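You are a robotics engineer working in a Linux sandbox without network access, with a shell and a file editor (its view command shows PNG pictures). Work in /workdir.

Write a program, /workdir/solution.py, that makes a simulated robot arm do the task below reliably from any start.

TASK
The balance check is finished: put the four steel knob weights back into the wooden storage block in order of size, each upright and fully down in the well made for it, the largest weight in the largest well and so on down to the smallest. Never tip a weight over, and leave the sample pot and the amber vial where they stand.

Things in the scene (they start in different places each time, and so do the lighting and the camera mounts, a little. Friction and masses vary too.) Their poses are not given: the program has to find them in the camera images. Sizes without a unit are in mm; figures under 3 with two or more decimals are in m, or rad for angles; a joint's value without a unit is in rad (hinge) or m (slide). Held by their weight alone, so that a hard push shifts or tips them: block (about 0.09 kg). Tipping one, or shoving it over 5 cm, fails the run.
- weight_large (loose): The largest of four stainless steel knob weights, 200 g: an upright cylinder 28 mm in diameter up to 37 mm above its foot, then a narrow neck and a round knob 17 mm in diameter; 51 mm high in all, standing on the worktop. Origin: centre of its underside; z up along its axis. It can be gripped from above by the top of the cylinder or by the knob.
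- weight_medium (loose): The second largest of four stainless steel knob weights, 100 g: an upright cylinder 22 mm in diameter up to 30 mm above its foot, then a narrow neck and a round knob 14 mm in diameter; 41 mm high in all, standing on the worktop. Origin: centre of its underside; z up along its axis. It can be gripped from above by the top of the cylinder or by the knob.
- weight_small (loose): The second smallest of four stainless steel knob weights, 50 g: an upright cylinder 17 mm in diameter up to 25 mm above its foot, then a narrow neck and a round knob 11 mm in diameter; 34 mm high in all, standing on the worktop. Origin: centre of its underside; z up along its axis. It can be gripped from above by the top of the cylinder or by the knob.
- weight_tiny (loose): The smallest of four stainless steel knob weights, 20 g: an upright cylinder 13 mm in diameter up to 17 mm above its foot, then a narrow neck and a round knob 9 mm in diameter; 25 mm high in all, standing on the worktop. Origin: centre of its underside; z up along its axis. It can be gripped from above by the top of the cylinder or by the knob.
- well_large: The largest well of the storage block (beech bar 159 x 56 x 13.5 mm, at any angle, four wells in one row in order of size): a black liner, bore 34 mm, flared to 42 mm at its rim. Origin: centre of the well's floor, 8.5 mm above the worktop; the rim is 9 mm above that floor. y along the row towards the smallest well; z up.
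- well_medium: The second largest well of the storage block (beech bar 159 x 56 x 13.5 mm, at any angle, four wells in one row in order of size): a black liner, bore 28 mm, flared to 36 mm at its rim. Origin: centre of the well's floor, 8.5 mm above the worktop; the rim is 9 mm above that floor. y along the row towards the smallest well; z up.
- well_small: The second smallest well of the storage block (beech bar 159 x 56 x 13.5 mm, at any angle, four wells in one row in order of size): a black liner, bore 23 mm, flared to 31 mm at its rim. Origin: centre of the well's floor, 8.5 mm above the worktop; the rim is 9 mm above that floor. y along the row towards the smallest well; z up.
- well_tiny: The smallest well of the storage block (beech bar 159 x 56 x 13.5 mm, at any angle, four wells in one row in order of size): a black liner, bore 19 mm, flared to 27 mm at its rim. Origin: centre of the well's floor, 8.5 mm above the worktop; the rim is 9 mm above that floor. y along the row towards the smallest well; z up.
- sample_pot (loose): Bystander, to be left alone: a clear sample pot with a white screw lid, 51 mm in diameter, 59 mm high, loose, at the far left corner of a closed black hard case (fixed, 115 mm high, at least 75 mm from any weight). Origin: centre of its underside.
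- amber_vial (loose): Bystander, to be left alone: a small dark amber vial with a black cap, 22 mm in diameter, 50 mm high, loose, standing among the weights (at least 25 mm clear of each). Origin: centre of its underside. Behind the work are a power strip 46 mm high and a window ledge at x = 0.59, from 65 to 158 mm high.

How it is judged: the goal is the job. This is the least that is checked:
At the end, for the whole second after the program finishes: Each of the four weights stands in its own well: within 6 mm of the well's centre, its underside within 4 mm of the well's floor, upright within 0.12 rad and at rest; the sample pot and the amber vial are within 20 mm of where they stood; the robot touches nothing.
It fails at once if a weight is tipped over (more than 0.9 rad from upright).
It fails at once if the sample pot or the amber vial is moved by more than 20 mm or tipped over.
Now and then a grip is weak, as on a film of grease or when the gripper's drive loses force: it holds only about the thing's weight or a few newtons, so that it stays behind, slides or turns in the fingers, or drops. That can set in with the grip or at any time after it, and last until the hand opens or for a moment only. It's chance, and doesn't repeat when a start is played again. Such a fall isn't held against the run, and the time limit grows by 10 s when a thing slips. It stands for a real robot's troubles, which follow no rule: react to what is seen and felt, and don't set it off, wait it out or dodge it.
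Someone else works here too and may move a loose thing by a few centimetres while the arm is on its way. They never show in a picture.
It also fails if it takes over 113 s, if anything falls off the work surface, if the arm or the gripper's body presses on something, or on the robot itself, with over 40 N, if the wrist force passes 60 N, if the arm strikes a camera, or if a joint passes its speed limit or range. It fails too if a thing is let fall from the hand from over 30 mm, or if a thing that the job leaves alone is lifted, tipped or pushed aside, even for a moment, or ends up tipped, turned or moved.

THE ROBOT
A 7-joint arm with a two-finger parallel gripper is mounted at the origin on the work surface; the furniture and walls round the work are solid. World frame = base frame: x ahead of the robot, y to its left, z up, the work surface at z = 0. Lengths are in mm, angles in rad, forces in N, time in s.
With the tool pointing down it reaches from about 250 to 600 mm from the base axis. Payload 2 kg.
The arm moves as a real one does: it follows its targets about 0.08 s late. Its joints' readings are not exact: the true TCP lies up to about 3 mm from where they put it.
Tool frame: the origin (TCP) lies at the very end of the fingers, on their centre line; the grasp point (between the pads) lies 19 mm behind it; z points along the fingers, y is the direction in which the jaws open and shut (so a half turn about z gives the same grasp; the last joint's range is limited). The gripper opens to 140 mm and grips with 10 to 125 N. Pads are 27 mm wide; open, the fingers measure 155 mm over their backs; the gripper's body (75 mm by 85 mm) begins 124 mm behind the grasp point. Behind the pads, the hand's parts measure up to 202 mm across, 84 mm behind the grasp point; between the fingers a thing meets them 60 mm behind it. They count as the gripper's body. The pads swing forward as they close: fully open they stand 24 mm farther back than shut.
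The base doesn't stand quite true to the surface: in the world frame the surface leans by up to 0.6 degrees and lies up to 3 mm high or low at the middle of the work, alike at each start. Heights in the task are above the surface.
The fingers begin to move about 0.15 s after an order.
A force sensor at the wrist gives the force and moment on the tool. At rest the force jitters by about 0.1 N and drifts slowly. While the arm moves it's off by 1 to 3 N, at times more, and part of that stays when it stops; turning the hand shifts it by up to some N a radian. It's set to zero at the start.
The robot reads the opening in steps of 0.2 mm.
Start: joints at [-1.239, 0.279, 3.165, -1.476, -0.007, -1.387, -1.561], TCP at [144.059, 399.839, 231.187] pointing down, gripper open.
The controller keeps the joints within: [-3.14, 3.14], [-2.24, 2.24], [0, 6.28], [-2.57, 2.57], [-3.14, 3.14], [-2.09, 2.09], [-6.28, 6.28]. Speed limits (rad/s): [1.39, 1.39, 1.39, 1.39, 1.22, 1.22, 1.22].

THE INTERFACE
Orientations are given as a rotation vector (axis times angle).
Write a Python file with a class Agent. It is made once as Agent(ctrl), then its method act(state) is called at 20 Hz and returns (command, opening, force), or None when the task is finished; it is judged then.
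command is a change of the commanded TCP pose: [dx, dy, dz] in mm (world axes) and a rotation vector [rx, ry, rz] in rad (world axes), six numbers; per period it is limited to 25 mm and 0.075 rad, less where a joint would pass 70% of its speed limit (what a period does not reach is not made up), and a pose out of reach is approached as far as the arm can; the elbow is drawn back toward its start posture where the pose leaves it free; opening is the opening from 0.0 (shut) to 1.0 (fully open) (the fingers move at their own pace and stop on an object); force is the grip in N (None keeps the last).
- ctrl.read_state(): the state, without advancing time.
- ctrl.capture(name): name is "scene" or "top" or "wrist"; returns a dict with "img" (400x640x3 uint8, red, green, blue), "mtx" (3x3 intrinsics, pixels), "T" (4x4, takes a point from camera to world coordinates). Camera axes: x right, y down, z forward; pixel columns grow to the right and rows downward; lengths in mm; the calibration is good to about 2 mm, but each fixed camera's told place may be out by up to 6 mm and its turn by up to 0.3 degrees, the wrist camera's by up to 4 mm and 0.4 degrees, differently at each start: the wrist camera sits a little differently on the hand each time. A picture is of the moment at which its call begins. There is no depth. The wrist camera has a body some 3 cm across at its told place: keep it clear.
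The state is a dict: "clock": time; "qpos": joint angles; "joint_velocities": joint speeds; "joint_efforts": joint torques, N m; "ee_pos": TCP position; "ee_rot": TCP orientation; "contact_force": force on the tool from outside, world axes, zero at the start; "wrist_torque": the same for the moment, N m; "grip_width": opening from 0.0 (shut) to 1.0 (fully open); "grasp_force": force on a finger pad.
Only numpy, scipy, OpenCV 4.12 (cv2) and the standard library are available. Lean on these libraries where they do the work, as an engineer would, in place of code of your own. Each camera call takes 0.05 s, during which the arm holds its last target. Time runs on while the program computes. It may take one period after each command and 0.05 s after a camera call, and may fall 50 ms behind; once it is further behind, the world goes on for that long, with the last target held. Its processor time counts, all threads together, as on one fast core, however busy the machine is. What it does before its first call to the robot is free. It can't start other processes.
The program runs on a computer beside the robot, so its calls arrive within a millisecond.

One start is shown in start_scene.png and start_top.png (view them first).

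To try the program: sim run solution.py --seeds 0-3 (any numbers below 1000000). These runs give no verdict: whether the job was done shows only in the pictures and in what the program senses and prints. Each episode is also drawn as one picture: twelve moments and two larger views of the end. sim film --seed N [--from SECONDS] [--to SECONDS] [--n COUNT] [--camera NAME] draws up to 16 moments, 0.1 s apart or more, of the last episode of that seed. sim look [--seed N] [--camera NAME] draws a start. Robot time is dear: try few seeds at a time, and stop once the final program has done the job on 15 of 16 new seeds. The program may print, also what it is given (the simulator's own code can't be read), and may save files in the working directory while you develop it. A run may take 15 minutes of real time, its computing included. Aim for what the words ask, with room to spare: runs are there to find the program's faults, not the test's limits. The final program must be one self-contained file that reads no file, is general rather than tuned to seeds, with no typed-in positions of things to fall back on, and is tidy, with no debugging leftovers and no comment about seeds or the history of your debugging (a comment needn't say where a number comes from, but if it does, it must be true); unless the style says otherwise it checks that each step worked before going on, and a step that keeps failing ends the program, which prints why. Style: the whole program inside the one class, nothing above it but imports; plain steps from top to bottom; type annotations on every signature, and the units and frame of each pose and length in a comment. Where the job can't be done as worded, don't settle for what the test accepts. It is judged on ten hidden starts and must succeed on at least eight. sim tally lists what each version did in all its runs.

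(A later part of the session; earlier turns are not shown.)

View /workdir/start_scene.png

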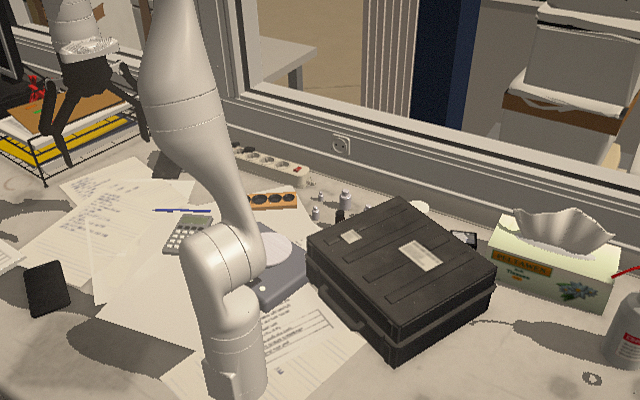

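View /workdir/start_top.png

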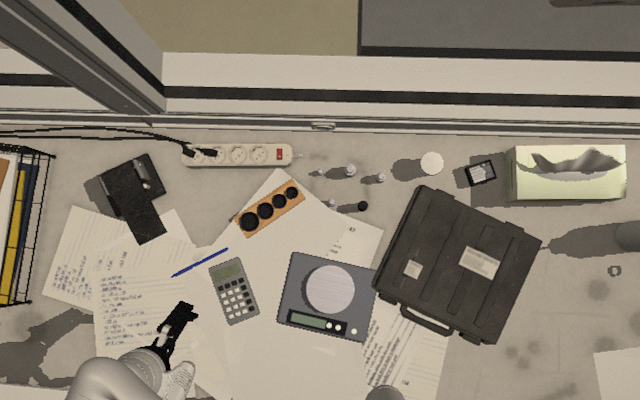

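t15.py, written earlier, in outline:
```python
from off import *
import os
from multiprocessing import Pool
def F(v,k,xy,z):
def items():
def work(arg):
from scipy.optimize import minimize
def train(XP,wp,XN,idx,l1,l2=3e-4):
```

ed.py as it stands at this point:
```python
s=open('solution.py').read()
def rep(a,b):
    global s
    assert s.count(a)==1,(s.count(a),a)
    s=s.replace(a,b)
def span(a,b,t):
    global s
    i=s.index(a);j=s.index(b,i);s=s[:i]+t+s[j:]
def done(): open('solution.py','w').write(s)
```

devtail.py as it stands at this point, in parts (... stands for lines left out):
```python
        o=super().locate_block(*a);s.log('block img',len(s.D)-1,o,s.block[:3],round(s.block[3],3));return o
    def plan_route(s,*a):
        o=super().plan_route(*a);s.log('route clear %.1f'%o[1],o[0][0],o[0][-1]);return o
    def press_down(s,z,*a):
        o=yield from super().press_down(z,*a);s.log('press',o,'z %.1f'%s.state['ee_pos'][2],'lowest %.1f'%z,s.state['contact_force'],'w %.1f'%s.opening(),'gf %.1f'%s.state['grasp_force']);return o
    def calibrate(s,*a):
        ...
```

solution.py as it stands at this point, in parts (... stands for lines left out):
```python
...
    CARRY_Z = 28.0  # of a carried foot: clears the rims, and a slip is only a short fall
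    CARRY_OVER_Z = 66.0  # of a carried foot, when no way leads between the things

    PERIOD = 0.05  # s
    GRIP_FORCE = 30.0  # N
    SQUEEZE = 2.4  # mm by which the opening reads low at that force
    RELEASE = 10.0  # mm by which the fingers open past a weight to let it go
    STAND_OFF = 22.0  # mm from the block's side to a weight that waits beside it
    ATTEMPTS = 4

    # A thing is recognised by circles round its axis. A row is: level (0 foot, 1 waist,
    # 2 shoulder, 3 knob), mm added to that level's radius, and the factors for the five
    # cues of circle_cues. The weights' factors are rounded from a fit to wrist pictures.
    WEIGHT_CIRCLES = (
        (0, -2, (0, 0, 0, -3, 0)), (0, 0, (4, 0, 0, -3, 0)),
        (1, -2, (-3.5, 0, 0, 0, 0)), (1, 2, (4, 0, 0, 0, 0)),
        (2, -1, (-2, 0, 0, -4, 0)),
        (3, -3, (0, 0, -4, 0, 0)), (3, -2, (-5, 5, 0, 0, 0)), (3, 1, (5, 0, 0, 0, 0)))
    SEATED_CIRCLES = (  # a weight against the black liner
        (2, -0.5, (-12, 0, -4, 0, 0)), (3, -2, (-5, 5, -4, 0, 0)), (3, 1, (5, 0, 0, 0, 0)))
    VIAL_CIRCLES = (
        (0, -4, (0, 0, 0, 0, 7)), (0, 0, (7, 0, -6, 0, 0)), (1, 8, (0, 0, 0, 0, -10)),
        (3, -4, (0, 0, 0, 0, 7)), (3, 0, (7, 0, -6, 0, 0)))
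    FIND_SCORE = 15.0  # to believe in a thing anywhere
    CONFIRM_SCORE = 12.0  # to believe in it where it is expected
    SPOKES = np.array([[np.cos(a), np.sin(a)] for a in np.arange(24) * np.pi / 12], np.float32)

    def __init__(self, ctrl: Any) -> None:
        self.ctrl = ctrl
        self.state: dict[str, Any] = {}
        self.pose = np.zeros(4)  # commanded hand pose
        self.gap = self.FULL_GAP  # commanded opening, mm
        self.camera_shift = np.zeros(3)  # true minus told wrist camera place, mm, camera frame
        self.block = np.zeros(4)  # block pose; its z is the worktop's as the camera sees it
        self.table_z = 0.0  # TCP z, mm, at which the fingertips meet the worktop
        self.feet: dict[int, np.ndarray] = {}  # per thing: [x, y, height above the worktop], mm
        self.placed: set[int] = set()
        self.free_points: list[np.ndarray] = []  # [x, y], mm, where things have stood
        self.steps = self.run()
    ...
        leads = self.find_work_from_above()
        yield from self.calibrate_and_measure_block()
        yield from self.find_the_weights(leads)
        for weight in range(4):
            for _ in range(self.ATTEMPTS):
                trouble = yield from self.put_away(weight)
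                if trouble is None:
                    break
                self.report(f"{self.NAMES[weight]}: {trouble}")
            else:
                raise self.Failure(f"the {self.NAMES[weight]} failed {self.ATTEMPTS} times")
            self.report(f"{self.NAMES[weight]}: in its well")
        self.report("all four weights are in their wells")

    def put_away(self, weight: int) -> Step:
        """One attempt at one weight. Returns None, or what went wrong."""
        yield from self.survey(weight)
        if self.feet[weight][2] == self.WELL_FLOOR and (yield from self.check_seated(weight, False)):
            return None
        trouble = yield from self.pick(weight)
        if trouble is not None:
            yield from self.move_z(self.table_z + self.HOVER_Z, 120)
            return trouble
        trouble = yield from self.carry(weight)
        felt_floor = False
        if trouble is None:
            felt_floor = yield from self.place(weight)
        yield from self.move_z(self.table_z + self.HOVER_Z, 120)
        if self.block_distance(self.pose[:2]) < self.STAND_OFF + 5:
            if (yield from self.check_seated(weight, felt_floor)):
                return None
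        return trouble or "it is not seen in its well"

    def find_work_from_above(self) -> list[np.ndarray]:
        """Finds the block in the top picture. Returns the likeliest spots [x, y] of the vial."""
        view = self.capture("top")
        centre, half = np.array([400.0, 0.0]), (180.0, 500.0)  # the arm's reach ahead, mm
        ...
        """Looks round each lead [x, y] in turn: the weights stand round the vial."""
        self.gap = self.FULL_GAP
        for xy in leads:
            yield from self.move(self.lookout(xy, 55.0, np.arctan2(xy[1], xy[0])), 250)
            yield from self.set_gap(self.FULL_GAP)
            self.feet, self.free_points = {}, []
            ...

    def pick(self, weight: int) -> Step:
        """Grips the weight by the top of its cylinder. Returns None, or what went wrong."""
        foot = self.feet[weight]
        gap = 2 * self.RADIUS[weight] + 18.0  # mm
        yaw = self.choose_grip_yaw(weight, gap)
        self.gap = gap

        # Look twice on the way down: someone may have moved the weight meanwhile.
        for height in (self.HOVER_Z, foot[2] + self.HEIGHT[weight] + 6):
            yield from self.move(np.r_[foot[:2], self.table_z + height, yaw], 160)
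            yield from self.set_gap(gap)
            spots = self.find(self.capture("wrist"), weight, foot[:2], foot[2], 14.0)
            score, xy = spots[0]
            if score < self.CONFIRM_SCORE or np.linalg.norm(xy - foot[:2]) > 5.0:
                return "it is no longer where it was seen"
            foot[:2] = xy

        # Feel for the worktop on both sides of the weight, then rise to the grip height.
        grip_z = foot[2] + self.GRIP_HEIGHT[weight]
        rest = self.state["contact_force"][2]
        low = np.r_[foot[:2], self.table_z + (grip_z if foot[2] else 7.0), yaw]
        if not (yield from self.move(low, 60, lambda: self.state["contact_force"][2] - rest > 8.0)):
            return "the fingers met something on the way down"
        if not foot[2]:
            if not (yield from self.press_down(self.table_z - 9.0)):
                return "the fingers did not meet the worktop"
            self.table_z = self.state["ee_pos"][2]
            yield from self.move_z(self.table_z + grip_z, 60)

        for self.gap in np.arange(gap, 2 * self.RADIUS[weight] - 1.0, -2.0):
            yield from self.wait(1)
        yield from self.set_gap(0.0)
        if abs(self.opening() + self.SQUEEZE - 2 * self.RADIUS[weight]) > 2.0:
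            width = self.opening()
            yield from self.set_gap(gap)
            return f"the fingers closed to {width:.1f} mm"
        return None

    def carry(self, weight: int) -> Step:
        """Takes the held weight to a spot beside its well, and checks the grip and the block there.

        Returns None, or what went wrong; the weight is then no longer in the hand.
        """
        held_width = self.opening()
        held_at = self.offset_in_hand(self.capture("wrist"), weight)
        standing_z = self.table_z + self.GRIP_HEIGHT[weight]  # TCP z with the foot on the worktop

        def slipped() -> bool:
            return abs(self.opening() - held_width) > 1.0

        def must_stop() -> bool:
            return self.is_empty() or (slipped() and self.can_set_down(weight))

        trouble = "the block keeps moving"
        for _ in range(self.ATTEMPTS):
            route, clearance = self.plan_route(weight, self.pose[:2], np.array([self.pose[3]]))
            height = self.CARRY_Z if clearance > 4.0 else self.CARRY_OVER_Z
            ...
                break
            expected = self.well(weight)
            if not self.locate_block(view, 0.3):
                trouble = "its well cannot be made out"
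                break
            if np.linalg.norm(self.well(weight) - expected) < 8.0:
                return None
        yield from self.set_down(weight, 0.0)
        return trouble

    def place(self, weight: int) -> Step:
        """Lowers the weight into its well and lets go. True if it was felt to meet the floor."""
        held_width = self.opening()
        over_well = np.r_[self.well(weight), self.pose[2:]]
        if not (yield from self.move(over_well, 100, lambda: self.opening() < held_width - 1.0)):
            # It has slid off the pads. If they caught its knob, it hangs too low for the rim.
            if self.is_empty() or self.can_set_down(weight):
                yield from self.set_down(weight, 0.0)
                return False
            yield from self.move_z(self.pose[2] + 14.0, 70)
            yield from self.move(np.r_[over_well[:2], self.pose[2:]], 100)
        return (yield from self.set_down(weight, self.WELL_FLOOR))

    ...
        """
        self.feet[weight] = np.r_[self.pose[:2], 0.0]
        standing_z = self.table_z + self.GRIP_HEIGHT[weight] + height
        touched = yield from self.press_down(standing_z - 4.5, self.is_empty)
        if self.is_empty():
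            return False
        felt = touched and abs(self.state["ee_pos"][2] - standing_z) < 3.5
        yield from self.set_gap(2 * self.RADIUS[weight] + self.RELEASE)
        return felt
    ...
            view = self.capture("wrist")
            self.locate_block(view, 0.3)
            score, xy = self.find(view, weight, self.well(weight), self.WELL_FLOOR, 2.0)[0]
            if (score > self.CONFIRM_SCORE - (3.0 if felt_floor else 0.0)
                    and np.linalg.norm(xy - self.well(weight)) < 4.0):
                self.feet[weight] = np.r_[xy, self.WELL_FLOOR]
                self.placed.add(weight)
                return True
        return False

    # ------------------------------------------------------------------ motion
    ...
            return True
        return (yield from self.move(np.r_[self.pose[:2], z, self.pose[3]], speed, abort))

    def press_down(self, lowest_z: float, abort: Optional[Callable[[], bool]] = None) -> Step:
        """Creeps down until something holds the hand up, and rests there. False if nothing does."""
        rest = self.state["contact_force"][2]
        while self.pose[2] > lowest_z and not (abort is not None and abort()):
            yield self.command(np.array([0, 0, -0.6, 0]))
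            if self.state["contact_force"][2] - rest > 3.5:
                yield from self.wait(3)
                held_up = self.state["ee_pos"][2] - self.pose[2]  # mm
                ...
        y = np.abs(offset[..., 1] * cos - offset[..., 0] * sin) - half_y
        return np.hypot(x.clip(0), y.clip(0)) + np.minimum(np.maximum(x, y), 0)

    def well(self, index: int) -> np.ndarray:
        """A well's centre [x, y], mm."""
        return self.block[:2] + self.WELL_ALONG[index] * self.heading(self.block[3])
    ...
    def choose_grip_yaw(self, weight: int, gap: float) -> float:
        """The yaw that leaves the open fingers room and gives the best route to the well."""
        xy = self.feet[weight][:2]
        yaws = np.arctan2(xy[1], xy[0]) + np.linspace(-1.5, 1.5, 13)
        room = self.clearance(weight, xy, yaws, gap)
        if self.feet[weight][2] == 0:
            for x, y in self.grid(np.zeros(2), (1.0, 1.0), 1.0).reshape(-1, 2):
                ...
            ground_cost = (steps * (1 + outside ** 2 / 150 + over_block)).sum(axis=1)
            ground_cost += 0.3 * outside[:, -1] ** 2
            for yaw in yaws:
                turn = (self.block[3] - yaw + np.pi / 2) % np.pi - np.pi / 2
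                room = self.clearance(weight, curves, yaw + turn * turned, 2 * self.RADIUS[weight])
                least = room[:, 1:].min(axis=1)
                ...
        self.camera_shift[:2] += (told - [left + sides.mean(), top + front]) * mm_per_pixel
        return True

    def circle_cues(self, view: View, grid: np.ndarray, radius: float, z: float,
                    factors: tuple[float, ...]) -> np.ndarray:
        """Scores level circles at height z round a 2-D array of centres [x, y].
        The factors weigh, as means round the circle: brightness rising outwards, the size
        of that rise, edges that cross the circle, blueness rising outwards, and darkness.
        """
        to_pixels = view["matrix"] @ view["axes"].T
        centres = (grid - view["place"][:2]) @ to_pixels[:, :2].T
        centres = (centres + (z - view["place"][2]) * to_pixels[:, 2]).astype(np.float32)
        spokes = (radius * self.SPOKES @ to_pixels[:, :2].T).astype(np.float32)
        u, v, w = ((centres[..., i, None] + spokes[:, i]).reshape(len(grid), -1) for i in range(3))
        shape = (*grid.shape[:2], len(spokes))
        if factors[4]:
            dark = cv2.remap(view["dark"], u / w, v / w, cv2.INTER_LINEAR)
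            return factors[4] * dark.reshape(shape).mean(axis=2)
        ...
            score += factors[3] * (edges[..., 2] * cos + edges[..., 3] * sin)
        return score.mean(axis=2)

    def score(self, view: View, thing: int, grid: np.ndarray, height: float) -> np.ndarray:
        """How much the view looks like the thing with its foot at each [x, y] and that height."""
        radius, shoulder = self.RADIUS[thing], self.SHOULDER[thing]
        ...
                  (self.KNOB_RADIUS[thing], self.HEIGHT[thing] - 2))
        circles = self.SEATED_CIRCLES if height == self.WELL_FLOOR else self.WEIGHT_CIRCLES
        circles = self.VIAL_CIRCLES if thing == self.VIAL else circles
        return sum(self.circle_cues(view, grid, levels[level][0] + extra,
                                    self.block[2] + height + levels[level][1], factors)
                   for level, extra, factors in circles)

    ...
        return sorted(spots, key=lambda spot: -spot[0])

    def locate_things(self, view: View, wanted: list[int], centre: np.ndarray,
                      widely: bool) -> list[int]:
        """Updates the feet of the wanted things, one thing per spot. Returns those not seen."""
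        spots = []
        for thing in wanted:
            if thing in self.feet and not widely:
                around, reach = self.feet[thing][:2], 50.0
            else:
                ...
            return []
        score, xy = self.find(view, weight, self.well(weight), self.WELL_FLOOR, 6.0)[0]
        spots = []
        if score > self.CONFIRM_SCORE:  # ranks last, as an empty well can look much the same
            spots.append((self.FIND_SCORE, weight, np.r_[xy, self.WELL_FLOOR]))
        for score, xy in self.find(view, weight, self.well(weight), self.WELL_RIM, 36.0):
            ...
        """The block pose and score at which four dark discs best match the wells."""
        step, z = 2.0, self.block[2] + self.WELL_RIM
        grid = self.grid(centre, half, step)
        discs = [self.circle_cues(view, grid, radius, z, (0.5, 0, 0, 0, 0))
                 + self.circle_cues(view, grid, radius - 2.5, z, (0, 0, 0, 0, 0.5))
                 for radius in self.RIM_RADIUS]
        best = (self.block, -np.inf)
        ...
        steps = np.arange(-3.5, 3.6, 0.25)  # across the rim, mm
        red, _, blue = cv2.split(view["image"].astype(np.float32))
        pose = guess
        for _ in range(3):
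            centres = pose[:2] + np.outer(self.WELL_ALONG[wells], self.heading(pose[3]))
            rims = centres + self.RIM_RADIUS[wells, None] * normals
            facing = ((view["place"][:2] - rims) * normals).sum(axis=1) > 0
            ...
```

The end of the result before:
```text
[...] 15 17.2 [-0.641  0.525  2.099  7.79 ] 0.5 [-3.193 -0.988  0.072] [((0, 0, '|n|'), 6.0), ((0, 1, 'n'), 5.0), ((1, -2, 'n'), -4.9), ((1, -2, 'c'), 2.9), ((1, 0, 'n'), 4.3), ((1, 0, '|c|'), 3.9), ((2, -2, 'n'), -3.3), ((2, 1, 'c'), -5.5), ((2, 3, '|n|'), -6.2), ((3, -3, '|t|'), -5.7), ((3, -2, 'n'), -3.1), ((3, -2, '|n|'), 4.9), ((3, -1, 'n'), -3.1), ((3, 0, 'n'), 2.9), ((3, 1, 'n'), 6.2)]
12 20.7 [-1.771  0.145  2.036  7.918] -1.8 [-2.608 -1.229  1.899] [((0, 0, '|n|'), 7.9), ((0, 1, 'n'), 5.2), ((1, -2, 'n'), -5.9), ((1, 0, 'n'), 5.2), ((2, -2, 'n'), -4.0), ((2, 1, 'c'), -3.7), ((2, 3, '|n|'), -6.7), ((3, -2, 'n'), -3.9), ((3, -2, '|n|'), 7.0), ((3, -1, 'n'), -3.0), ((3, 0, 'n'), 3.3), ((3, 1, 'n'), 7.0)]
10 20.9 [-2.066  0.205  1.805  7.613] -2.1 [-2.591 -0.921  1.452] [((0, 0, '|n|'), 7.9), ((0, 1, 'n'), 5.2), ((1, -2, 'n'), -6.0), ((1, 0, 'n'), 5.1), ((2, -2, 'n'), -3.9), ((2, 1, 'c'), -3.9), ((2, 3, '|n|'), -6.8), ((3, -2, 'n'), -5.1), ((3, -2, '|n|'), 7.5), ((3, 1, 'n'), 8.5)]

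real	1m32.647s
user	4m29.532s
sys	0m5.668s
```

```bash
cd /workdir; cat > t16.py <<'E'
from t15 import *
P,N,w=pickle.load(open('tr2.pk','rb'))
sel=[(0,0,'n'),(0,0,'|n|'),(0,1,'n'),(1,-2,'n'),(1,-2,'c'),(1,0,'n'),(1,0,'|c|'),(2,-3,'n'),(2,-2,'n'),(2,1,'c'),(2,3,'|n|'),(2,3,'|c|'),(3,-3,'|t|'),(3,-2,'n'),(3,-2,'|n|'),(3,-1,'n'),(3,0,'n'),(3,1,'n')]
idx=np.array([names.index(n) for n in sel]);XP=np.array([p[3] for p in P]);XN=np.array([p[3] for p in N]);wp=np.array([4. if p[2] else 1 for p in P]);kp=np.array([p[0] for p in P]);kn=np.array([p[0] for p in N])
for k in sorted(set(kp)):
    w,b=train(XP[kp!=k],wp[kp!=k],XN[kn!=k],idx,0);print(k,'held-out true min %.1f  false max %.1f'%((XP[kp==k]@w-b).min(),(XN[kn==k]@w-b).max()))
E
python3 t16.py; python3 - <<'E'
from ed import *
span("    # A thing is recognised","    SPOKES =",'''    # A thing is recognised by circles round its axis. A row is: level (0 foot, 1 waist,
    # 2 shoulder, 3 knob), mm added to that level's radius, and a factor for each cue of
    # score_circle. The factors of WEIGHT_CIRCLES come from a fit to wrist pictures.
    WEIGHT_CIRCLES = (
        (0, 0, {"rise": 2.6, "edge": 4.7}), (0, 1, {"rise": 3.2}),
        (1, -2, {"rise": -4.9, "blue_rise": 2.7}), (1, 0, {"rise": 3.8, "blue_edge": 4.9}),
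        (2, -3, {"rise": 2.0}), (2, -2, {"rise": -4.9}), (2, 1, {"blue_rise": -5.1}),
        (2, 3, {"edge": -4.8, "blue_edge": -4.2}),
        (3, -3, {"crossing": -5.0}), (3, -2, {"rise": -3.4, "edge": 4.7}),
        (3, -1, {"rise": -3.2}), (3, 0, {"rise": 2.8}), (3, 1, {"rise": 5.9}))
    SEATED_CIRCLES = (  # a weight against its black liner
        (2, -0.5, {"rise": -12, "crossing": -4}),
        (3, -2, {"rise": -5, "edge": 5, "crossing": -4}), (3, 1, {"rise": 5}))
    VIAL_CIRCLES = (
        (0, -4, {"dark": 8}), (0, 0, {"rise": 8, "crossing": -7}), (1, 8, {"dark": -11}),
        (3, -4, {"dark": 8}), (3, 0, {"rise": 8, "crossing": -7}))
    FIND_SCORE = 15.5  # to believe in a thing anywhere
    CONFIRM_SCORE = 13.5  # to believe in a weight where it is expected
    SEATED_SCORE = 12.0  # to believe in a weight in its well
''')
span("    def circle_cues(","        to_pixels = view",'''    def score_circle(self, view: View, grid: np.ndarray, radius: float, z: float,
                     factors: dict[str, float]) -> np.ndarray:
        """Scores level circles at height z round a 2-D array of centres [x, y].

        The cues are means round the circle. rise: brightness rises outwards; edge: it rises
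        or falls; blue_rise, blue_edge: the same for blueness; crossing: brightness changes
        along the circle; dark: darkness, which is used on its own.
        """
''')
span("        if factors[4]:","    def score(",'''        if "dark" in factors:
            dark = cv2.remap(view["dark"], u / w, v / w, cv2.INTER_LINEAR)
            return factors["dark"] * dark.reshape(shape).mean(axis=2)
        edges = cv2.remap(view["edges"], u / w, v / w, cv2.INTER_LINEAR).reshape(*shape, 4)
        cos, sin = self.SPOKES.T
        score = np.zeros(shape, np.float32)
        for cue, factor in factors.items():
            x, y = np.moveaxis(edges[..., 2:] if cue.startswith("blue") else edges[..., :2], -1, 0)
            slope = x * sin - y * cos if cue == "crossing" else x * cos + y * sin
            score += factor * (slope if cue.endswith("rise") else np.abs(slope))
        return score.mean(axis=2)

''')
rep('''sum(self.circle_cues(view, grid, levels[level][0] + extra,
                                    self''','''sum(self.score_circle(view, grid, levels[level][0] + extra,
                                     self''')
rep("self.circle_cues(view, grid, radius, z, (0.5, 0, 0, 0, 0))",'self.score_circle(view, grid, radius, z, {"rise": 0.5})')
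rep("self.circle_cues(view, grid, radius - 2.5, z, (0, 0, 0, 0, 0.5))",'self.score_circle(view, grid, radius - 2.5, z, {"dark": 0.5})')
rep("(score > self.CONFIRM_SCORE - (3.0","(score > self.SEATED_SCORE - (3.0")
rep("if score > self.CONFIRM_SCORE:  # ranks","if score > self.SEATED_SCORE:  # ranks")
rep("ATTEMPTS = 4","ATTEMPTS = 6")
rep('''        self.feet: dict''','''        self.touched_at = np.full(2, np.inf)  # [x, y], mm, where that was last felt
        self.feet: dict''')
span("        for weight in range(4):\n            for _ in","    def find_work_from_above",'''        for weight in range(4):
            yield from self.survey(weight, [t for t in range(5) if t not in self.placed])
            for _ in range(self.ATTEMPTS):
                trouble = yield from self.put_away(weight)
                if trouble is None:
                    break
                self.report(f"{self.NAMES[weight]}: {trouble}")
            else:
                yield from self.rise()
                raise self.Failure(f"the {self.NAMES[weight]} failed {self.ATTEMPTS} times")
            self.report(f"{self.NAMES[weight]}: in its well")
        self.report("all four weights are in their wells")

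    def put_away(self, weight: int) -> Step:
        """One attempt at one weight. Returns None, or what went wrong."""
        if self.lost:
            yield from self.rise()
            yield from self.survey(weight, [weight])
            if self.feet[weight][2] == self.WELL_FLOOR:
                if (yield from self.check_seated(weight, False)):
                    return None
        trouble = (yield from self.pick(weight)) or (yield from self.carry(weight))
        if trouble is not None:
            return trouble
        felt_floor = yield from self.place(weight)
        yield from self.rise()
        if not (yield from self.check_seated(weight, felt_floor)):
            self.lost = True
            return "it is not seen in its well"
        return None

''')
rep('''        self.placed: set''','''        self.lost = False  # the weight in hand has to be looked for before the next grip
        self.placed: set''')
span("            yield from self.move(self.lookout(xy, 55.0","    def pick(",'''            yield from self.move(self.lookout(xy, 55.0, self.pose[3] - 0.3), 250)
            yield from self.set_gap(self.FULL_GAP)
            self.feet, self.free_points = {}, []
            if len(self.locate_things(self.capture("wrist"), list(range(5)), xy, set())) <= 2:
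                return
        raise self.Failure("cannot find the weights")

    def survey(self, weight: int, sought: list[int]) -> Step:
        """Finds the sought things anew, if need be from several sides."""
        loose = [thing for thing in range(5) if thing not in self.placed]
        self.gap = self.FULL_GAP
        unseen = set(sought)
        turn = 0.4 if self.pose[3] < self.EASY_YAW else -0.4
        for attempt, ahead in enumerate((60.0, 100.0, 20.0, 120.0)):  # mm
            known = unseen & set(self.feet) or set(self.feet) - self.placed
            centre = np.mean([self.feet[thing][:2] for thing in known], axis=0)
            yield from self.move(self.lookout(centre, ahead, self.pose[3] + turn * (attempt > 0)), 250)
            far = {weight} if attempt > 0 else set()
            unseen &= set(self.locate_things(self.capture("wrist"), loose, centre, far))
            # Of the other things, the last known spot will do after a second look.
            if not unseen or (attempt > 0 and weight not in unseen and len(self.feet) == 5):
                self.lost = False
                return
        raise self.Failure("cannot find upright: " + ", ".join(self.NAMES[t] for t in unseen))

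''')
span("        foot = self.feet[weight]\n        gap =","    def carry(",'''        foot = self.feet[weight]
        gap = 2 * self.RADIUS[weight] + 18.0  # mm
        yaw = self.choose_grip_yaw(weight, gap)
        heights = [self.HOVER_Z, foot[2] + self.HEIGHT[weight] + 6]  # of the TCP for a look, mm
        if self.pose[2] < self.table_z + self.HOVER_Z - 1:  # it was just set down here
            heights = heights[1:] if abs(yaw - self.pose[3]) < 0.01 else heights[:1]
            yield from self.move_z(self.table_z + heights[0], 120)
        self.gap = gap

        # Look on the way down: someone may have moved the weight meanwhile.
        for height in heights:
            yield from self.move(np.r_[foot[:2], self.table_z + height, yaw], 160)
            yield from self.set_gap(gap)
            score, xy = self.find(self.capture("wrist"), weight, foot[:2], foot[2], 14.0)[0]
            enough = self.SEATED_SCORE if foot[2] == self.WELL_FLOOR else self.CONFIRM_SCORE
            if score < enough or np.linalg.norm(xy - foot[:2]) > 5.0:
                self.lost = True
                return "it is no longer where it was seen"
            foot[:2] = xy

        # Feel for the worktop on both sides of the weight, unless its height is known well
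        # enough: the tiny weight leaves the fingertips only a few mm above the rim.
        trusted_within = 40.0 if weight == 3 else 300.0  # mm
        feel = foot[2] == 0 and np.linalg.norm(foot[:2] - self.touched_at) > trusted_within
        grip_height = foot[2] + self.GRIP_HEIGHT[weight]
        low = np.r_[foot[:2], self.table_z + (7.0 if feel else grip_height), yaw]
        rest = self.state["contact_force"][2]
        if not (yield from self.move(low, 60, lambda: self.state["contact_force"][2] - rest > 8.0)):
            self.lost = True
            return "the fingers met something on the way down"
        if feel:
            if not (yield from self.press_down(self.table_z, 9.0)):
                return "the fingers did not meet the worktop"
            self.table_z, self.touched_at = self.state["ee_pos"][2], foot[:2].copy()
            yield from self.move_z(self.table_z + grip_height, 70)

        # Close gently, then with the full force.
        for step in np.arange(gap, 2 * self.RADIUS[weight] - 1.0, -2.0):
            self.gap = step
            yield from self.wait(1)
        yield from self.set_gap(0.0)
        width, force = self.opening(), self.state["grasp_force"]
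        if abs(width + self.SQUEEZE - 2 * self.RADIUS[weight]) > 2.0 or force < self.GRIP_FORCE / 2:
            yield from self.set_gap(gap)
            self.lost = force >= self.GRIP_FORCE / 2
            return f"the fingers closed to {width:.1f} mm with {force:.0f} N"
        return None

''')
rep("for _ in range(self.ATTEMPTS):\n            route","for _ in range(3):\n            route")
rep('''                trouble = "its well cannot be made out"
                break
''','''                yield from self.set_down(weight, 0.0)
                yield from self.rise()
                yield from self.check_seated(weight, False)
                return "its well cannot be made out"
''')
rep('''        touched = yield from self.press_down(standing_z - 4.5, self.is_empty)
        if self.is_empty():
            return False
''','''        touched = yield from self.press_down(standing_z, 4.5, self.is_empty)
        if self.is_empty():
            self.lost = True
            return False
''')
rep('''                self.placed.add(weight)
''','''                self.placed.add(weight)
                self.lost = False
''')
span("    def press_down(","            if self.state[\"contact_force\"][2] - rest > 3.5",'''    def rise(self) -> Step:
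        """Lifts the hand straight up until it clears every weight."""
        yield from self.move_z(max(self.pose[2], self.table_z + self.HOVER_Z), 140)

    def press_down(self, expected_z: float, beyond: float,
                   abort: Optional[Callable[[], bool]] = None) -> Step:
        """Creeps down until something holds the hand up, and rests there.

        False if nothing has done so by the time the TCP is beyond mm below expected_z.
        """
        rest = self.state["contact_force"][2]
        while self.pose[2] > expected_z - beyond and not (abort is not None and abort()):
            drop = 1.2 if self.pose[2] > expected_z + beyond else 0.6  # mm per period
            yield self.command(np.array([0, 0, -drop, 0]))
''')
rep("    PERIOD = 0.05","    EASY_YAW = 0.25  # the hand works within a quarter turn of this, camera towards the base\n    PERIOD = 0.05")
rep("        yaws = np.arctan2(xy[1], xy[0]) + np.linspace(-1.5, 1.5, 13)\n","        yaws = np.r_[self.easy(self.block[3] + np.arange(12) * np.pi / 12), self.pose[3]]\n")
rep("turn = (self.block[3] - yaw + np.pi / 2) % np.pi - np.pi / 2","turn = self.easy(self.block[3]) - yaw")
rep('''    def well(self''','''    def easy(self, yaw: Any) -> Any:
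        """The yaw nearest EASY_YAW that gives the same grasp."""
        return self.EASY_YAW + (yaw - self.EASY_YAW + np.pi / 2) % np.pi - np.pi / 2

    def well(self''')
rep('''                      widely: bool) -> list[int]:
        """Updates the feet of the wanted things, one thing per spot. Returns those not seen."""''','''                      far: set[int]) -> list[int]:
        """Updates the feet of the wanted things, one thing per spot. Returns those not seen.

        A thing is sought near its last spot; if it has none or is in far, all round the centre.
        """''')
rep("thing in self.feet and not widely","thing in self.feet and thing not in far")
done()
E
sed -i 's/def press_down(s,z,\*a)/def press_down(s,z,*a)/; s/lowest %.1f/expected %.1f/' devtail.py
cat solution.py devtail.py force.py > dev.py; sim run dev.py --seeds 5-8; grep -v "block img.*True\|route" data/r_*.txt | cut -c8-
```

```text
1763 held-out true min -2.4  false max -2.3
1950 held-out true min 0.4  false max -0.9
4815 held-out true min 0.2  false max -1.2
5912 held-out true min 0.7  false max -0.1
6697 held-out true min -0.1  false max -3.3
7036 held-out true min 1.6  false max 0.1
a held-out true min 3.1  false max -2.1
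b held-out true min 5.9  false max -2.2
c held-out true min 4.2  false max -1.1
d held-out true min 1.7  false max -4.5
seed 5: ran (105.79 s, 1.09 s of it while the program computed)
  peaks (forces smoothed over 0.04 s; joint_speed as a share of its limit): {'wrist_N': 6.87, 'joint_speed': 0.55}
  printed:
    key 7036
     21.5 s  large weight: it slipped in the fingers
     38.0 s  large weight: in its well
     52.1 s  medium weight: in its well
     61.1 s  small weight: it slipped in the fingers
     73.1 s  small weight: in its well
     85.8 s  tiny weight: it slipped in the fingers
    104.4 s  tiny weight: in its well
    104.4 s  all four weights are in their wells
seed 6: ran (107.02 s, 1.07 s of it while the program computed)
  peaks (forces smoothed over 0.04 s; joint_speed as a share of its limit): {'wrist_N': 6.45, 'joint_speed': 0.54}
  printed:
    key 4815
     24.7 s  large weight: in its well
     34.3 s  medium weight: it slipped in the fingers
     50.5 s  medium weight: in its well
     62.8 s  small weight: it slipped in the fingers
     79.5 s  small weight: in its well
     89.2 s  tiny weight: it slipped in the fingers
     92.9 s  tiny weight: it slipped in the fingers
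    105.6 s  tiny weight: in its well
    105.6 s  all four weights are in their wells
seed 7: ran (105.57 s, 0.97 s of it while the program computed)
  peaks (forces smoothed over 0.04 s; joint_speed as a share of its limit): {'wrist_N': 9.17, 'joint_speed': 0.58}
  printed:
    key 1763
     21.1 s  large weight: in its well
     31.1 s  medium weight: it slipped in the fingers
     47.4 s  medium weight: in its well
     60.4 s  small weight: it slipped in the fingers
     76.8 s  small weight: in its well
     87.5 s  tiny weight: it slipped in the fingers
     88.3 s  tiny weight: it is no longer where it was seen
    104.2 s  tiny weight: in its well
    104.2 s  all four weights are in their wells
seed 8: ran (100.14 s, 1.09 s of it while the program computed)
  peaks (forces smoothed over 0.04 s; joint_speed as a share of its limit): {'wrist_N': 7.53, 'joint_speed': 0.54}; upsets: ['weight_large was moved 16 mm at 4.2 s']
  printed:
    key 5912
     20.4 s  large weight: it slipped in the fingers
     38.1 s  large weight: in its well
     52.8 s  medium weight: in its well
     68.2 s  small weight: in its well
     80.0 s  tiny weight: it slipped in the fingers
     98.7 s  tiny weight: in its well
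     98.7 s  all four weights are in their wells
seed 5 drawn, picture: /workdir/pics/film_25_5.png
seed 6 drawn, picture: /workdir/pics/film_25_6.png
seed 7 drawn, picture: /workdir/pics/film_25_7.png
seed 8 drawn, picture: /workdir/pics/film_25_8.png
4 run
1763.txt:   [3.5] cal True [ 2.4 -1.1  0. ]
1763.txt:   [6.4] things img 4 {0: '[505.   94.8   0. ]', 3: '[424.5  64.2   0. ]', 1: '[438.2 128.2   0. ]', 4: '[499.8  25.2   0. ]'} missing [2]
1763.txt:   [7.6] things img 5 {0: '[505.2  95.2   0. ]', 3: '[424.8  64.    0. ]', 1: '[439.  128.8   0. ]', 4: '[499.5  25.2   0. ]', 2: '[516.1 162.6   0. ]'} missing []
1763.txt:   [8.5] find pick 0 img 6 score 19.7 d [-0.2  0. ]
1763.txt:   [9.0] find pick 0 img 7 score 20.0 d [ 0.  -0.2]
1763.txt:   [11.0] press True z 3.4 expected 0.0 [0.1 0.  0.2] w 45.9 gf 0.0
1763.txt:   [12.7] find offset_in_hand 0 img 8 score 15.0 d [-0.8  0.8]
1763.txt:   [16.3] find offset_in_hand 0 img 9 score 15.7 d [-0.8  1. ]
1763.txt:   [19.0] press True z 37.3 expected 38.9 [ 0.  -0.4 -1.8] w 25.3 gf 30.9
1763.txt:   [21.1] find check_seated 0 img 10 score 20.5 d [0.8 0.8]
1763.txt:21.1 large weight: in its well
1763.txt:   [22.9] things img 11 {3: '[425.   63.2   0. ]', 1: '[438.8 128.2   0. ]', 4: '[500.2  25.2   0. ]', 2: '[516.4 162.1   0. ]'} missing []
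1763.txt:   [23.9] find pick 1 img 12 score 19.2 d [-0.8  0.2]
1763.txt:   [24.5] find pick 1 img 13 score 18.7 d [ 0.2 -0.2]
1763.txt:   [26.3] find offset_in_hand 1 img 14 score 13.9 d [-0.8  0. ]
1763.txt:   [29.1] find offset_in_hand 1 img 15 score 14.3 d [-1.5  0.2]
1763.txt:   [30.9] press True z 22.5 expected 23.4 [-0.4  0.2  0.5] w 19.3 gf 30.9
1763.txt:31.1 medium weight: it slipped in the fingers
1763.txt:   [35.4] find pick 1 img 16 score 19.4 d [0.2 3.2]
1763.txt:   [38.2] find offset_in_hand 1 img 17 score 13.6 d [-0.2  1. ]
1763.txt:   [42.6] find offset_in_hand 1 img 18 score 13.7 d [-2.  -0.2]
1763.txt:   [45.5] press True z 31.7 expected 31.9 [-0.3 -0.2  0.1] w 19.1 gf 30.9
1763.txt:   [47.4] find check_seated 1 img 19 score 18.3 d [0.5 0.2]
1763.txt:47.4 medium weight: in its well
1763.txt:   [49.3] things img 20 {3: '[425.   63.2   0. ]', 4: '[500.   24.8   0. ]', 2: '[516.1 161.9   0. ]'} missing []
1763.txt:   [51.6] find pick 2 img 21 score 17.9 d [1.  2.2]
1763.txt:   [52.9] find pick 2 img 22 score 22.9 d [0. 0.]
1763.txt:   [54.7] find offset_in_hand 2 img 23 score 13.8 d [-1.  1.]
1763.txt:   [58.3] find offset_in_hand 2 img 24 score 12.6 d [-1.2  0.2]
1763.txt:   [60.1] press True z 17.2 expected 18.4 [ 0.1 -0.1 -0.2] w 14.1 gf 30.9
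1763.txt:60.4 small weight: it slipped in the fingers
1763.txt:   [64.7] find pick 2 img 25 score 22.9 d [0.  3.8]
1763.txt:   [67.6] find offset_in_hand 2 img 26 score 13.2 d [-0.2  1.5]
1763.txt:   [71.9] find offset_in_hand 2 img 27 score 11.1 d [-1.2  0. ]
1763.txt:   [74.9] press True z 26.7 expected 26.9 [ 0.3 -0.2  0.1] w 14.1 gf 30.7
1763.txt:   [76.8] find check_seated 2 img 28 score 16.2 d [0.2 0.2]
1763.txt:76.8 small weight: in its well
1763.txt:   [79.0] things img 29 {3: '[424.8  63.2   0. ]', 4: '[499.2  24.5   0. ]'} missing []
1763.txt:   [80.0] find pick 3 img 30 score 20.0 d [-0.8 -0.2]
1763.txt:   [80.8] find pick 3 img 31 score 19.0 d [-0.2  0. ]
1763.txt:   [82.6] press True z 4.1 expected 3.4 [ 0.1 -0.3 -0.1] w 31.0 gf 0.0
1763.txt:   [84.1] find offset_in_hand 3 img 32 score 10.7 d [-1.2  0.2]
1763.txt:   [85.9] find offset_in_hand 3 img 33 score 4.5 d [-2.8  7.8]
1763.txt:   [87.3] press True z 20.6 expected 15.6 [ 0.1 -0.4 -0.2] w 4.6 gf 73.4
1763.txt:87.5 tiny weight: it slipped in the fingers
1763.txt:   [88.3] find pick 3 img 34 score 20.7 d [ 6.  -3.2]
1763.txt:88.3 tiny weight: it is no longer where it was seen
1763.txt:   [90.4] things img 35 {3: '[451.8 115.    0. ]', 4: '[499.5  26.    0. ]'} missing []
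1763.txt:   [91.5] find pick 3 img 36 score 19.1 d [-0.8 -0.2]
1763.txt:   [92.2] find pick 3 img 37 score 19.1 d [-0.5  0. ]
1763.txt:   [94.2] press True z 3.9 expected 4.1 [ 0.1  0.2 -0. ] w 31.0 gf 0.0
1763.txt:   [95.7] find offset_in_hand 3 img 38 score 10.4 d [-1.2  0.2]
1763.txt:   [99.3] find offset_in_hand 3 img 39 score 10.9 d [-0.8  0.2]
1763.txt:   [101.8] press True z 22.3 expected 23.9 [-0.  -0.2 -0.1] w 9.5 gf 29.5
1763.txt:   [104.2] find check_seated 3 img 40 score 16.1 d [0.  0.2]
1763.txt:104.2 tiny weight: in its well
1763.txt:104.2 all four weights are in their wells
4815.txt:   [3.9] cal True [ 0.2 -1.2  0. ]
4815.txt:   [6.8] things img 4 {0: '[432.5  60.5   0. ]', 1: '[435.5 133.8   0. ]', 3: '[514.2  94.5   0. ]', 4: '[497.2  20.8   0. ]', 2: '[504.8 154.5   0. ]'} missing []
4815.txt:   [7.9] things img 5 {0: '[432.8  62.    0. ]', 1: '[436.2 135.    0. ]', 3: '[514.8  94.8   0. ]', 4: '[498.2  21.2   0. ]', 2: '[505.5 155.2   0. ]'} missing []
4815.txt:   [9.7] find pick 0 img 6 score 25.2 d [-1.2 -0.2]
4815.txt:   [10.3] find pick 0 img 7 score 25.2 d [0.  0.2]
4815.txt:   [12.3] press True z 3.2 expected 0.0 [ 0.2 -0.3  0.2] w 45.9 gf 0.0
4815.txt:   [14.1] find offset_in_hand 0 img 8 score 20.1 d [-0.2  0.5]
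4815.txt:   [19.4] find offset_in_hand 0 img 9 score 18.8 d [0.8 0.5]
4815.txt:   [22.4] press True z 37.7 expected 38.7 [-0.9 -0.9  1. ] w 25.3 gf 30.9
4815.txt:   [24.7] find check_seated 0 img 10 score 22.7 d [-0.8  0.5]
4815.txt:24.7 large weight: in its well
4815.txt:   [25.9] things img 11 {1: '[436.2 136.8   0. ]', 3: '[514.2  97.2   0. ]', 4: '[498.5  22.5   0. ]', 2: '[506.  157.2   0. ]'} missing []
4815.txt:   [27.2] find pick 1 img 12 score 25.4 d [1.  0.5]
4815.txt:   [27.8] find pick 1 img 13 score 23.7 d [0.  0.8]
4815.txt:   [29.6] find offset_in_hand 1 img 14 score 18.9 d [0.5 0.8]
4815.txt:   [32.2] find offset_in_hand 1 img 15 score 17.7 d [0.5 0.8]
4815.txt:   [34.0] press True z 22.2 expected 23.2 [ 0.1 -0.6  0.5] w 19.3 gf 30.9
4815.txt:34.3 medium weight: it slipped in the fingers
4815.txt:   [38.5] find pick 1 img 16 score 24.6 d [-1.  -2.5]
4815.txt:   [41.4] find offset_in_hand 1 img 17 score 18.1 d [-0.5  0.5]
4815.txt:   [45.7] find offset_in_hand 1 img 18 score 16.8 d [0.8 1. ]
4815.txt:   [48.6] press True z 32.1 expected 31.7 [-0.3 -0.4  0.7] w 19.1 gf 30.7
4815.txt:   [50.5] find check_seated 1 img 19 score 18.3 d [-1.2  0.5]
4815.txt:50.5 medium weight: in its well
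4815.txt:   [52.0] things img 20 {3: '[515.2  96.8   0. ]', 4: '[499.2  22.8   0. ]', 2: '[505.8 157.2   0. ]'} missing []
4815.txt:   [54.0] find pick 2 img 21 score 26.0 d [0.5 0.8]
4815.txt:   [54.7] find pick 2 img 22 score 29.1 d [0.5 0.2]
4815.txt:   [56.5] find offset_in_hand 2 img 23 score 17.0 d [0.2 0.8]
4815.txt:   [60.7] find offset_in_hand 2 img 24 score 15.9 d [0.5 0.8]
4815.txt:   [62.5] press True z 16.7 expected 18.2 [ 0.  -0.8 -0. ] w 14.1 gf 30.9
4815.txt:62.8 small weight: it slipped in the fingers
4815.txt:   [67.1] find pick 2 img 25 score 25.6 d [-1.  -2.5]
4815.txt:   [70.0] find offset_in_hand 2 img 26 score 16.1 d [-0.2  0.2]
4815.txt:   [74.3] find offset_in_hand 2 img 27 score 14.7 d [0.5 0.8]
4815.txt:   [77.2] press True z 27.1 expected 26.7 [-0.1 -0.8  0.4] w 14.1 gf 30.6
4815.txt:   [79.6] find check_seated 2 img 28 score 16.0 d [-0.5  0.8]
4815.txt:79.5 small weight: in its well
4815.txt:   [81.5] things img 29 {3: '[515.   96.8   0. ]', 4: '[497.8  23.2   0. ]'} missing []
4815.txt:   [83.5] find pick 3 img 30 score 25.6 d [0. 0.]
4815.txt:   [84.8] find pick 3 img 31 score 27.0 d [-0.2  0.2]
4815.txt:   [86.6] press True z 4.4 expected 3.2 [ 0.1 -0.5  0.3] w 31.0 gf 0.0
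4815.txt:   [88.1] find offset_in_hand 3 img 32 score 14.1 d [0. 0.]
4815.txt:   [88.4] find offset_in_hand 3 img 33 score 18.0 d [0.2 0.2]
4815.txt:   [88.9] press False z 11.4 expected 15.9 [ 0.1 -0.4  0.1] w 12.6 gf 3.1
4815.txt:89.2 tiny weight: it slipped in the fingers
4815.txt:   [90.1] find pick 3 img 34 score 26.1 d [0.2 0.5]
4815.txt:   [91.8] find offset_in_hand 3 img 35 score 13.0 d [0.2 0.5]
4815.txt:   [92.1] find offset_in_hand 3 img 36 score 15.4 d [0.2 0.5]
4815.txt:   [92.6] press False z 11.4 expected 15.9 [ 0.2 -0.3  0.5] w 12.6 gf 2.5
4815.txt:92.9 tiny weight: it slipped in the fingers
4815.txt:   [93.8] find pick 3 img 37 score 27.5 d [0.  0.5]
4815.txt:   [95.5] find offset_in_hand 3 img 38 score 13.3 d [0.2 0. ]
4815.txt:   [100.4] find offset_in_hand 3 img 39 score 11.8 d [0.8 0.5]
4815.txt:   [103.5] press True z 22.2 expected 24.4 [ 0.1 -0.6  0.1] w 9.5 gf 29.6
4815.txt:   [105.7] find check_seated 3 img 40 score 15.7 d [-0.2  0.5]
4815.txt:105.6 tiny weight: in its well
4815.txt:105.6 all four weights are in their wells
5912.txt:   [3.4] cal True [ 2.2 -1.2  0. ]
5912.txt:   [6.2] things img 4 {2: '[491.8  25.    0. ]', 3: '[508.2 160.5   0. ]', 4: '[504.5  90.8   0. ]', 1: '[431.5  59.    0. ]', 0: '[447.  138.5   0. ]'} missing []
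5912.txt:   [7.3] things img 5 {2: '[491.8  25.2   0. ]', 3: '[508.5 160.5   0. ]', 4: '[504.8  91.    0. ]', 1: '[431.2  59.2   0. ]', 0: '[447.2 138.8   0. ]'} missing []
5912.txt:   [9.5] find pick 0 img 6 score 20.6 d [ 0.5 -1. ]
5912.txt:   [10.6] find pick 0 img 7 score 20.8 d [ 0.  -0.2]
5912.txt:   [12.7] press True z 2.5 expected 0.0 [0.2 0.1 0.2] w 45.9 gf 0.0
5912.txt:   [14.5] find offset_in_hand 0 img 8 score 16.8 d [-0.8  0. ]
5912.txt:   [18.3] find offset_in_hand 0 img 9 score 17.3 d [-0.5  0. ]
5912.txt:   [20.2] press True z 28.6 expected 29.5 [-0.2  0.2 -1.5] w 25.3 gf 30.9
5912.txt:20.4 large weight: it slipped in the fingers
5912.txt:   [25.1] find pick 0 img 10 score 24.2 d [-1.5  2.5]
5912.txt:   [27.9] find offset_in_hand 0 img 11 score 19.8 d [-0.8  0.5]
5912.txt:   [32.4] find offset_in_hand 0 img 12 score 15.1 d [-1.2 -0.8]
5912.txt:   [35.4] press True z 38.3 expected 38.0 [ 0.1  0.1 -1.5] w 25.3 gf 31.0
5912.txt:   [38.2] find check_seated 0 img 13 score 22.5 d [0.5 1.5]
5912.txt:38.1 large weight: in its well
5912.txt:   [40.4] things img 14 {2: '[492.2  24.2   0. ]', 3: '[508.8 159.2   0. ]', 4: '[503.8  90.2   0. ]', 1: '[431.8  58.2   0. ]'} missing []
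5912.txt:   [41.6] find pick 1 img 15 score 21.4 d [ 0.2 -0.2]
5912.txt:   [42.2] find pick 1 img 16 score 24.1 d [ 0.  -0.5]
5912.txt:   [44.1] find offset_in_hand 1 img 17 score 18.2 d [-0.5 -0.2]
5912.txt:   [48.0] find offset_in_hand 1 img 18 score 17.2 d [-0.8 -0.2]
5912.txt:   [50.5] press True z 29.0 expected 31.0 [ 0.1 -0.   0.4] w 19.3 gf 31.0
5912.txt:   [52.9] find check_seated 1 img 19 score 18.4 d [0.5 0.5]
5912.txt:52.8 medium weight: in its well
5912.txt:   [54.9] things img 20 {2: '[492.2  24.2   0. ]', 3: '[508.5 159.2   0. ]', 4: '[504.   90.2   0. ]'} missing []
5912.txt:   [56.8] find pick 2 img 21 score 20.6 d [0.8 0. ]
5912.txt:   [57.5] find pick 2 img 22 score 24.1 d [ 0.2 -0.2]
5912.txt:   [59.3] find offset_in_hand 2 img 23 score 14.1 d [-0.2 -0.2]
5912.txt:   [63.3] find offset_in_hand 2 img 24 score 14.3 d [-0.5 -0.2]
5912.txt:   [65.8] press True z 23.5 expected 26.0 [ 0.2  0.2 -0.1] w 14.3 gf 31.1
5912.txt:   [68.3] find check_seated 2 img 25 score 16.3 d [0.2 0. ]
5912.txt:68.2 small weight: in its well
5912.txt:   [70.0] things img 26 {3: '[508.8 159.2   0. ]', 4: '[504.   91.8   0. ]'} missing []
5912.txt:   [71.0] find pick 3 img 27 score 20.8 d [0.  1.2]
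5912.txt:   [72.2] find pick 3 img 28 score 23.9 d [ 1.  -1.5]
5912.txt:   [74.0] press True z 3.8 expected 2.5 [0.4 0.  0.1] w 31.0 gf 0.0
5912.txt:   [75.5] find offset_in_hand 3 img 29 score 11.6 d [-0.5  0.2]
5912.txt:   [78.0] find offset_in_hand 3 img 30 score 9.4 d [-0.2  0.8]
5912.txt:   [79.8] press True z 14.4 expected 15.3 [-0.1 -0.4 -0.2] w 9.5 gf 29.6
5912.txt:80.0 tiny weight: it slipped in the fingers
5912.txt:   [84.4] find pick 3 img 31 score 18.8 d [-1.2  3.2]
5912.txt:   [87.6] press True z 2.8 expected 3.8 [0.  0.9 0.1] w 31.0 gf 0.0
5912.txt:   [89.1] find offset_in_hand 3 img 32 score 9.8 d [-0.2  0.8]
5912.txt:   [93.4] find offset_in_hand 3 img 33 score 10.3 d [-0.8 -0.2]
5912.txt:   [96.3] press True z 22.8 expected 22.8 [ 0.2  0.1 -0.3] w 9.5 gf 29.6
5912.txt:   [98.8] find check_seated 3 img 34 score 15.9 d [0.5 0.5]
5912.txt:98.7 tiny weight: in its well
5912.txt:98.7 all four weights are in their wells
7036.txt:   [3.4] cal True [0.1 2.9 0. ]
7036.txt:   [6.2] things img 4 {2: '[510.  158.8   0. ]', 3: '[441.2 135.    0. ]', 0: '[491.2  31.5   0. ]', 1: '[422.   58.8   0. ]', 4: '[512.2  99.    0. ]'} missing []
7036.txt:   [7.2] things img 5 {2: '[510. 159.   0.]', 3: '[441.2 135.    0. ]', 0: '[491.2  31.5   0. ]', 1: '[422.   58.5   0. ]', 4: '[512.2  99.2   0. ]'} missing []
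7036.txt:   [9.0] find pick 0 img 6 score 23.9 d [-0.5  0.5]
7036.txt:   [10.1] find pick 0 img 7 score 25.6 d [ 0.  -0.2]
7036.txt:   [12.1] press True z 3.9 expected 0.0 [ 0.4 -0.3  0.1] w 45.9 gf 0.0
7036.txt:   [13.8] find offset_in_hand 0 img 8 score 21.2 d [0.  0.7]
7036.txt:   [19.1] find offset_in_hand 0 img 9 score 19.3 d [-0.8  0.5]
7036.txt:   [21.2] press True z 29.2 expected 30.9 [ 0.5 -0.6 -0.1] w 25.3 gf 31.0
7036.txt:21.5 large weight: it slipped in the fingers
7036.txt:   [25.7] find pick 0 img 10 score 25.9 d [-1.2  3. ]
7036.txt:   [28.5] find offset_in_hand 0 img 11 score 20.8 d [0.  0.5]
7036.txt:   [33.0] find offset_in_hand 0 img 12 score 18.9 d [-0.8  0.2]
7036.txt:   [36.0] press True z 39.5 expected 39.4 [ 0.1 -0.1 -1.6] w 25.3 gf 30.7
7036.txt:   [38.0] find check_seated 0 img 13 score 23.2 d [0.5 1.5]
7036.txt:38.0 large weight: in its well
7036.txt:   [39.7] things img 14 {2: '[510.8 158.2   0. ]', 3: '[441.8 134.2   0. ]', 1: '[422.2  58.    0. ]', 4: '[512.   99.2   0. ]'} missing []
7036.txt:   [41.1] find pick 1 img 15 score 27.0 d [ 0.  -0.8]
7036.txt:   [41.7] find pick 1 img 16 score 26.3 d [-0.2  0.2]
7036.txt:   [43.5] find offset_in_hand 1 img 17 score 20.5 d [-0.8  0.2]
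7036.txt:   [47.3] find offset_in_hand 1 img 18 score 19.5 d [-0.8  0.2]
7036.txt:   [49.8] press True z 30.6 expected 32.4 [-0.2 -0.4  0.3] w 19.3 gf 30.8
7036.txt:   [52.2] find check_seated 1 img 19 score 18.1 d [0.5 0.2]
7036.txt:52.1 medium weight: in its well
7036.txt:   [53.9] things img 20 {2: '[511.  158.5   0. ]', 3: '[441.8 134.2   0. ]', 4: '[513.   98.8   0. ]'} missing []
7036.txt:   [56.4] find pick 2 img 21 score 22.4 d [-0.2  1.5]
7036.txt:   [57.6] find pick 2 img 22 score 24.5 d [-0.5  0. ]
7036.txt:   [59.9] find offset_in_hand 2 img 23 score 19.8 d [-0.2  0.5]
7036.txt:   [60.3] find offset_in_hand 2 img 24 score 20.0 d [-1.2  0. ]
7036.txt:   [60.9] press True z 21.6 expected 18.9 [ 0.2 -0.4 -0.2] w 13.8 gf 32.1
7036.txt:61.1 small weight: it slipped in the fingers
7036.txt:   [62.0] find pick 2 img 25 score 25.0 d [-0.5  0.2]
7036.txt:   [63.8] find offset_in_hand 2 img 26 score 19.3 d [-0.2  0.8]
7036.txt:   [67.6] find offset_in_hand 2 img 27 score 18.5 d [-0.8  0.5]
7036.txt:   [70.7] press True z 25.8 expected 27.4 [ 0.2 -0.1  0.2] w 14.1 gf 30.8
7036.txt:   [73.1] find check_seated 2 img 28 score 16.4 d [0.5 0.8]
7036.txt:73.1 small weight: in its well
7036.txt:   [75.0] things img 29 {3: '[442.  134.2   0. ]', 4: '[512.   98.8   0. ]'} missing []
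7036.txt:   [76.0] find pick 3 img 30 score 26.0 d [-0.2 -0.5]
7036.txt:   [76.8] find pick 3 img 31 score 27.7 d [0.  0.2]
7036.txt:   [78.7] press True z 3.5 expected 3.9 [-0.3 -0.2  0.3] w 31.0 gf 0.0
7036.txt:   [80.1] find offset_in_hand 3 img 32 score 15.0 d [-0.5  0. ]
7036.txt:   [83.7] find offset_in_hand 3 img 33 score 15.5 d [-0.8  0.2]
7036.txt:   [85.6] press True z 13.9 expected 15.0 [-0.1 -0.1  0.1] w 9.6 gf 29.6
7036.txt:85.8 tiny weight: it slipped in the fingers
7036.txt:   [90.2] find pick 3 img 34 score 30.2 d [-1.5  2.5]
7036.txt:   [93.5] press True z 2.4 expected 3.5 [0.4 0.1 0.3] w 31.0 gf 0.0
7036.txt:   [95.0] find offset_in_hand 3 img 35 score 17.3 d [-0.2  0.8]
7036.txt:   [99.3] find offset_in_hand 3 img 36 score 14.8 d [-0.8  0. ]
7036.txt:   [102.0] press True z 25.4 expected 22.4 [-0.3 -0.4 -0.1] w 8.6 gf 30.0
7036.txt:   [104.4] find check_seated 3 img 37 score 16.0 d [0.2 0.8]
7036.txt:104.4 tiny weight: in its well
7036.txt:104.4 all four weights are in their wells
```

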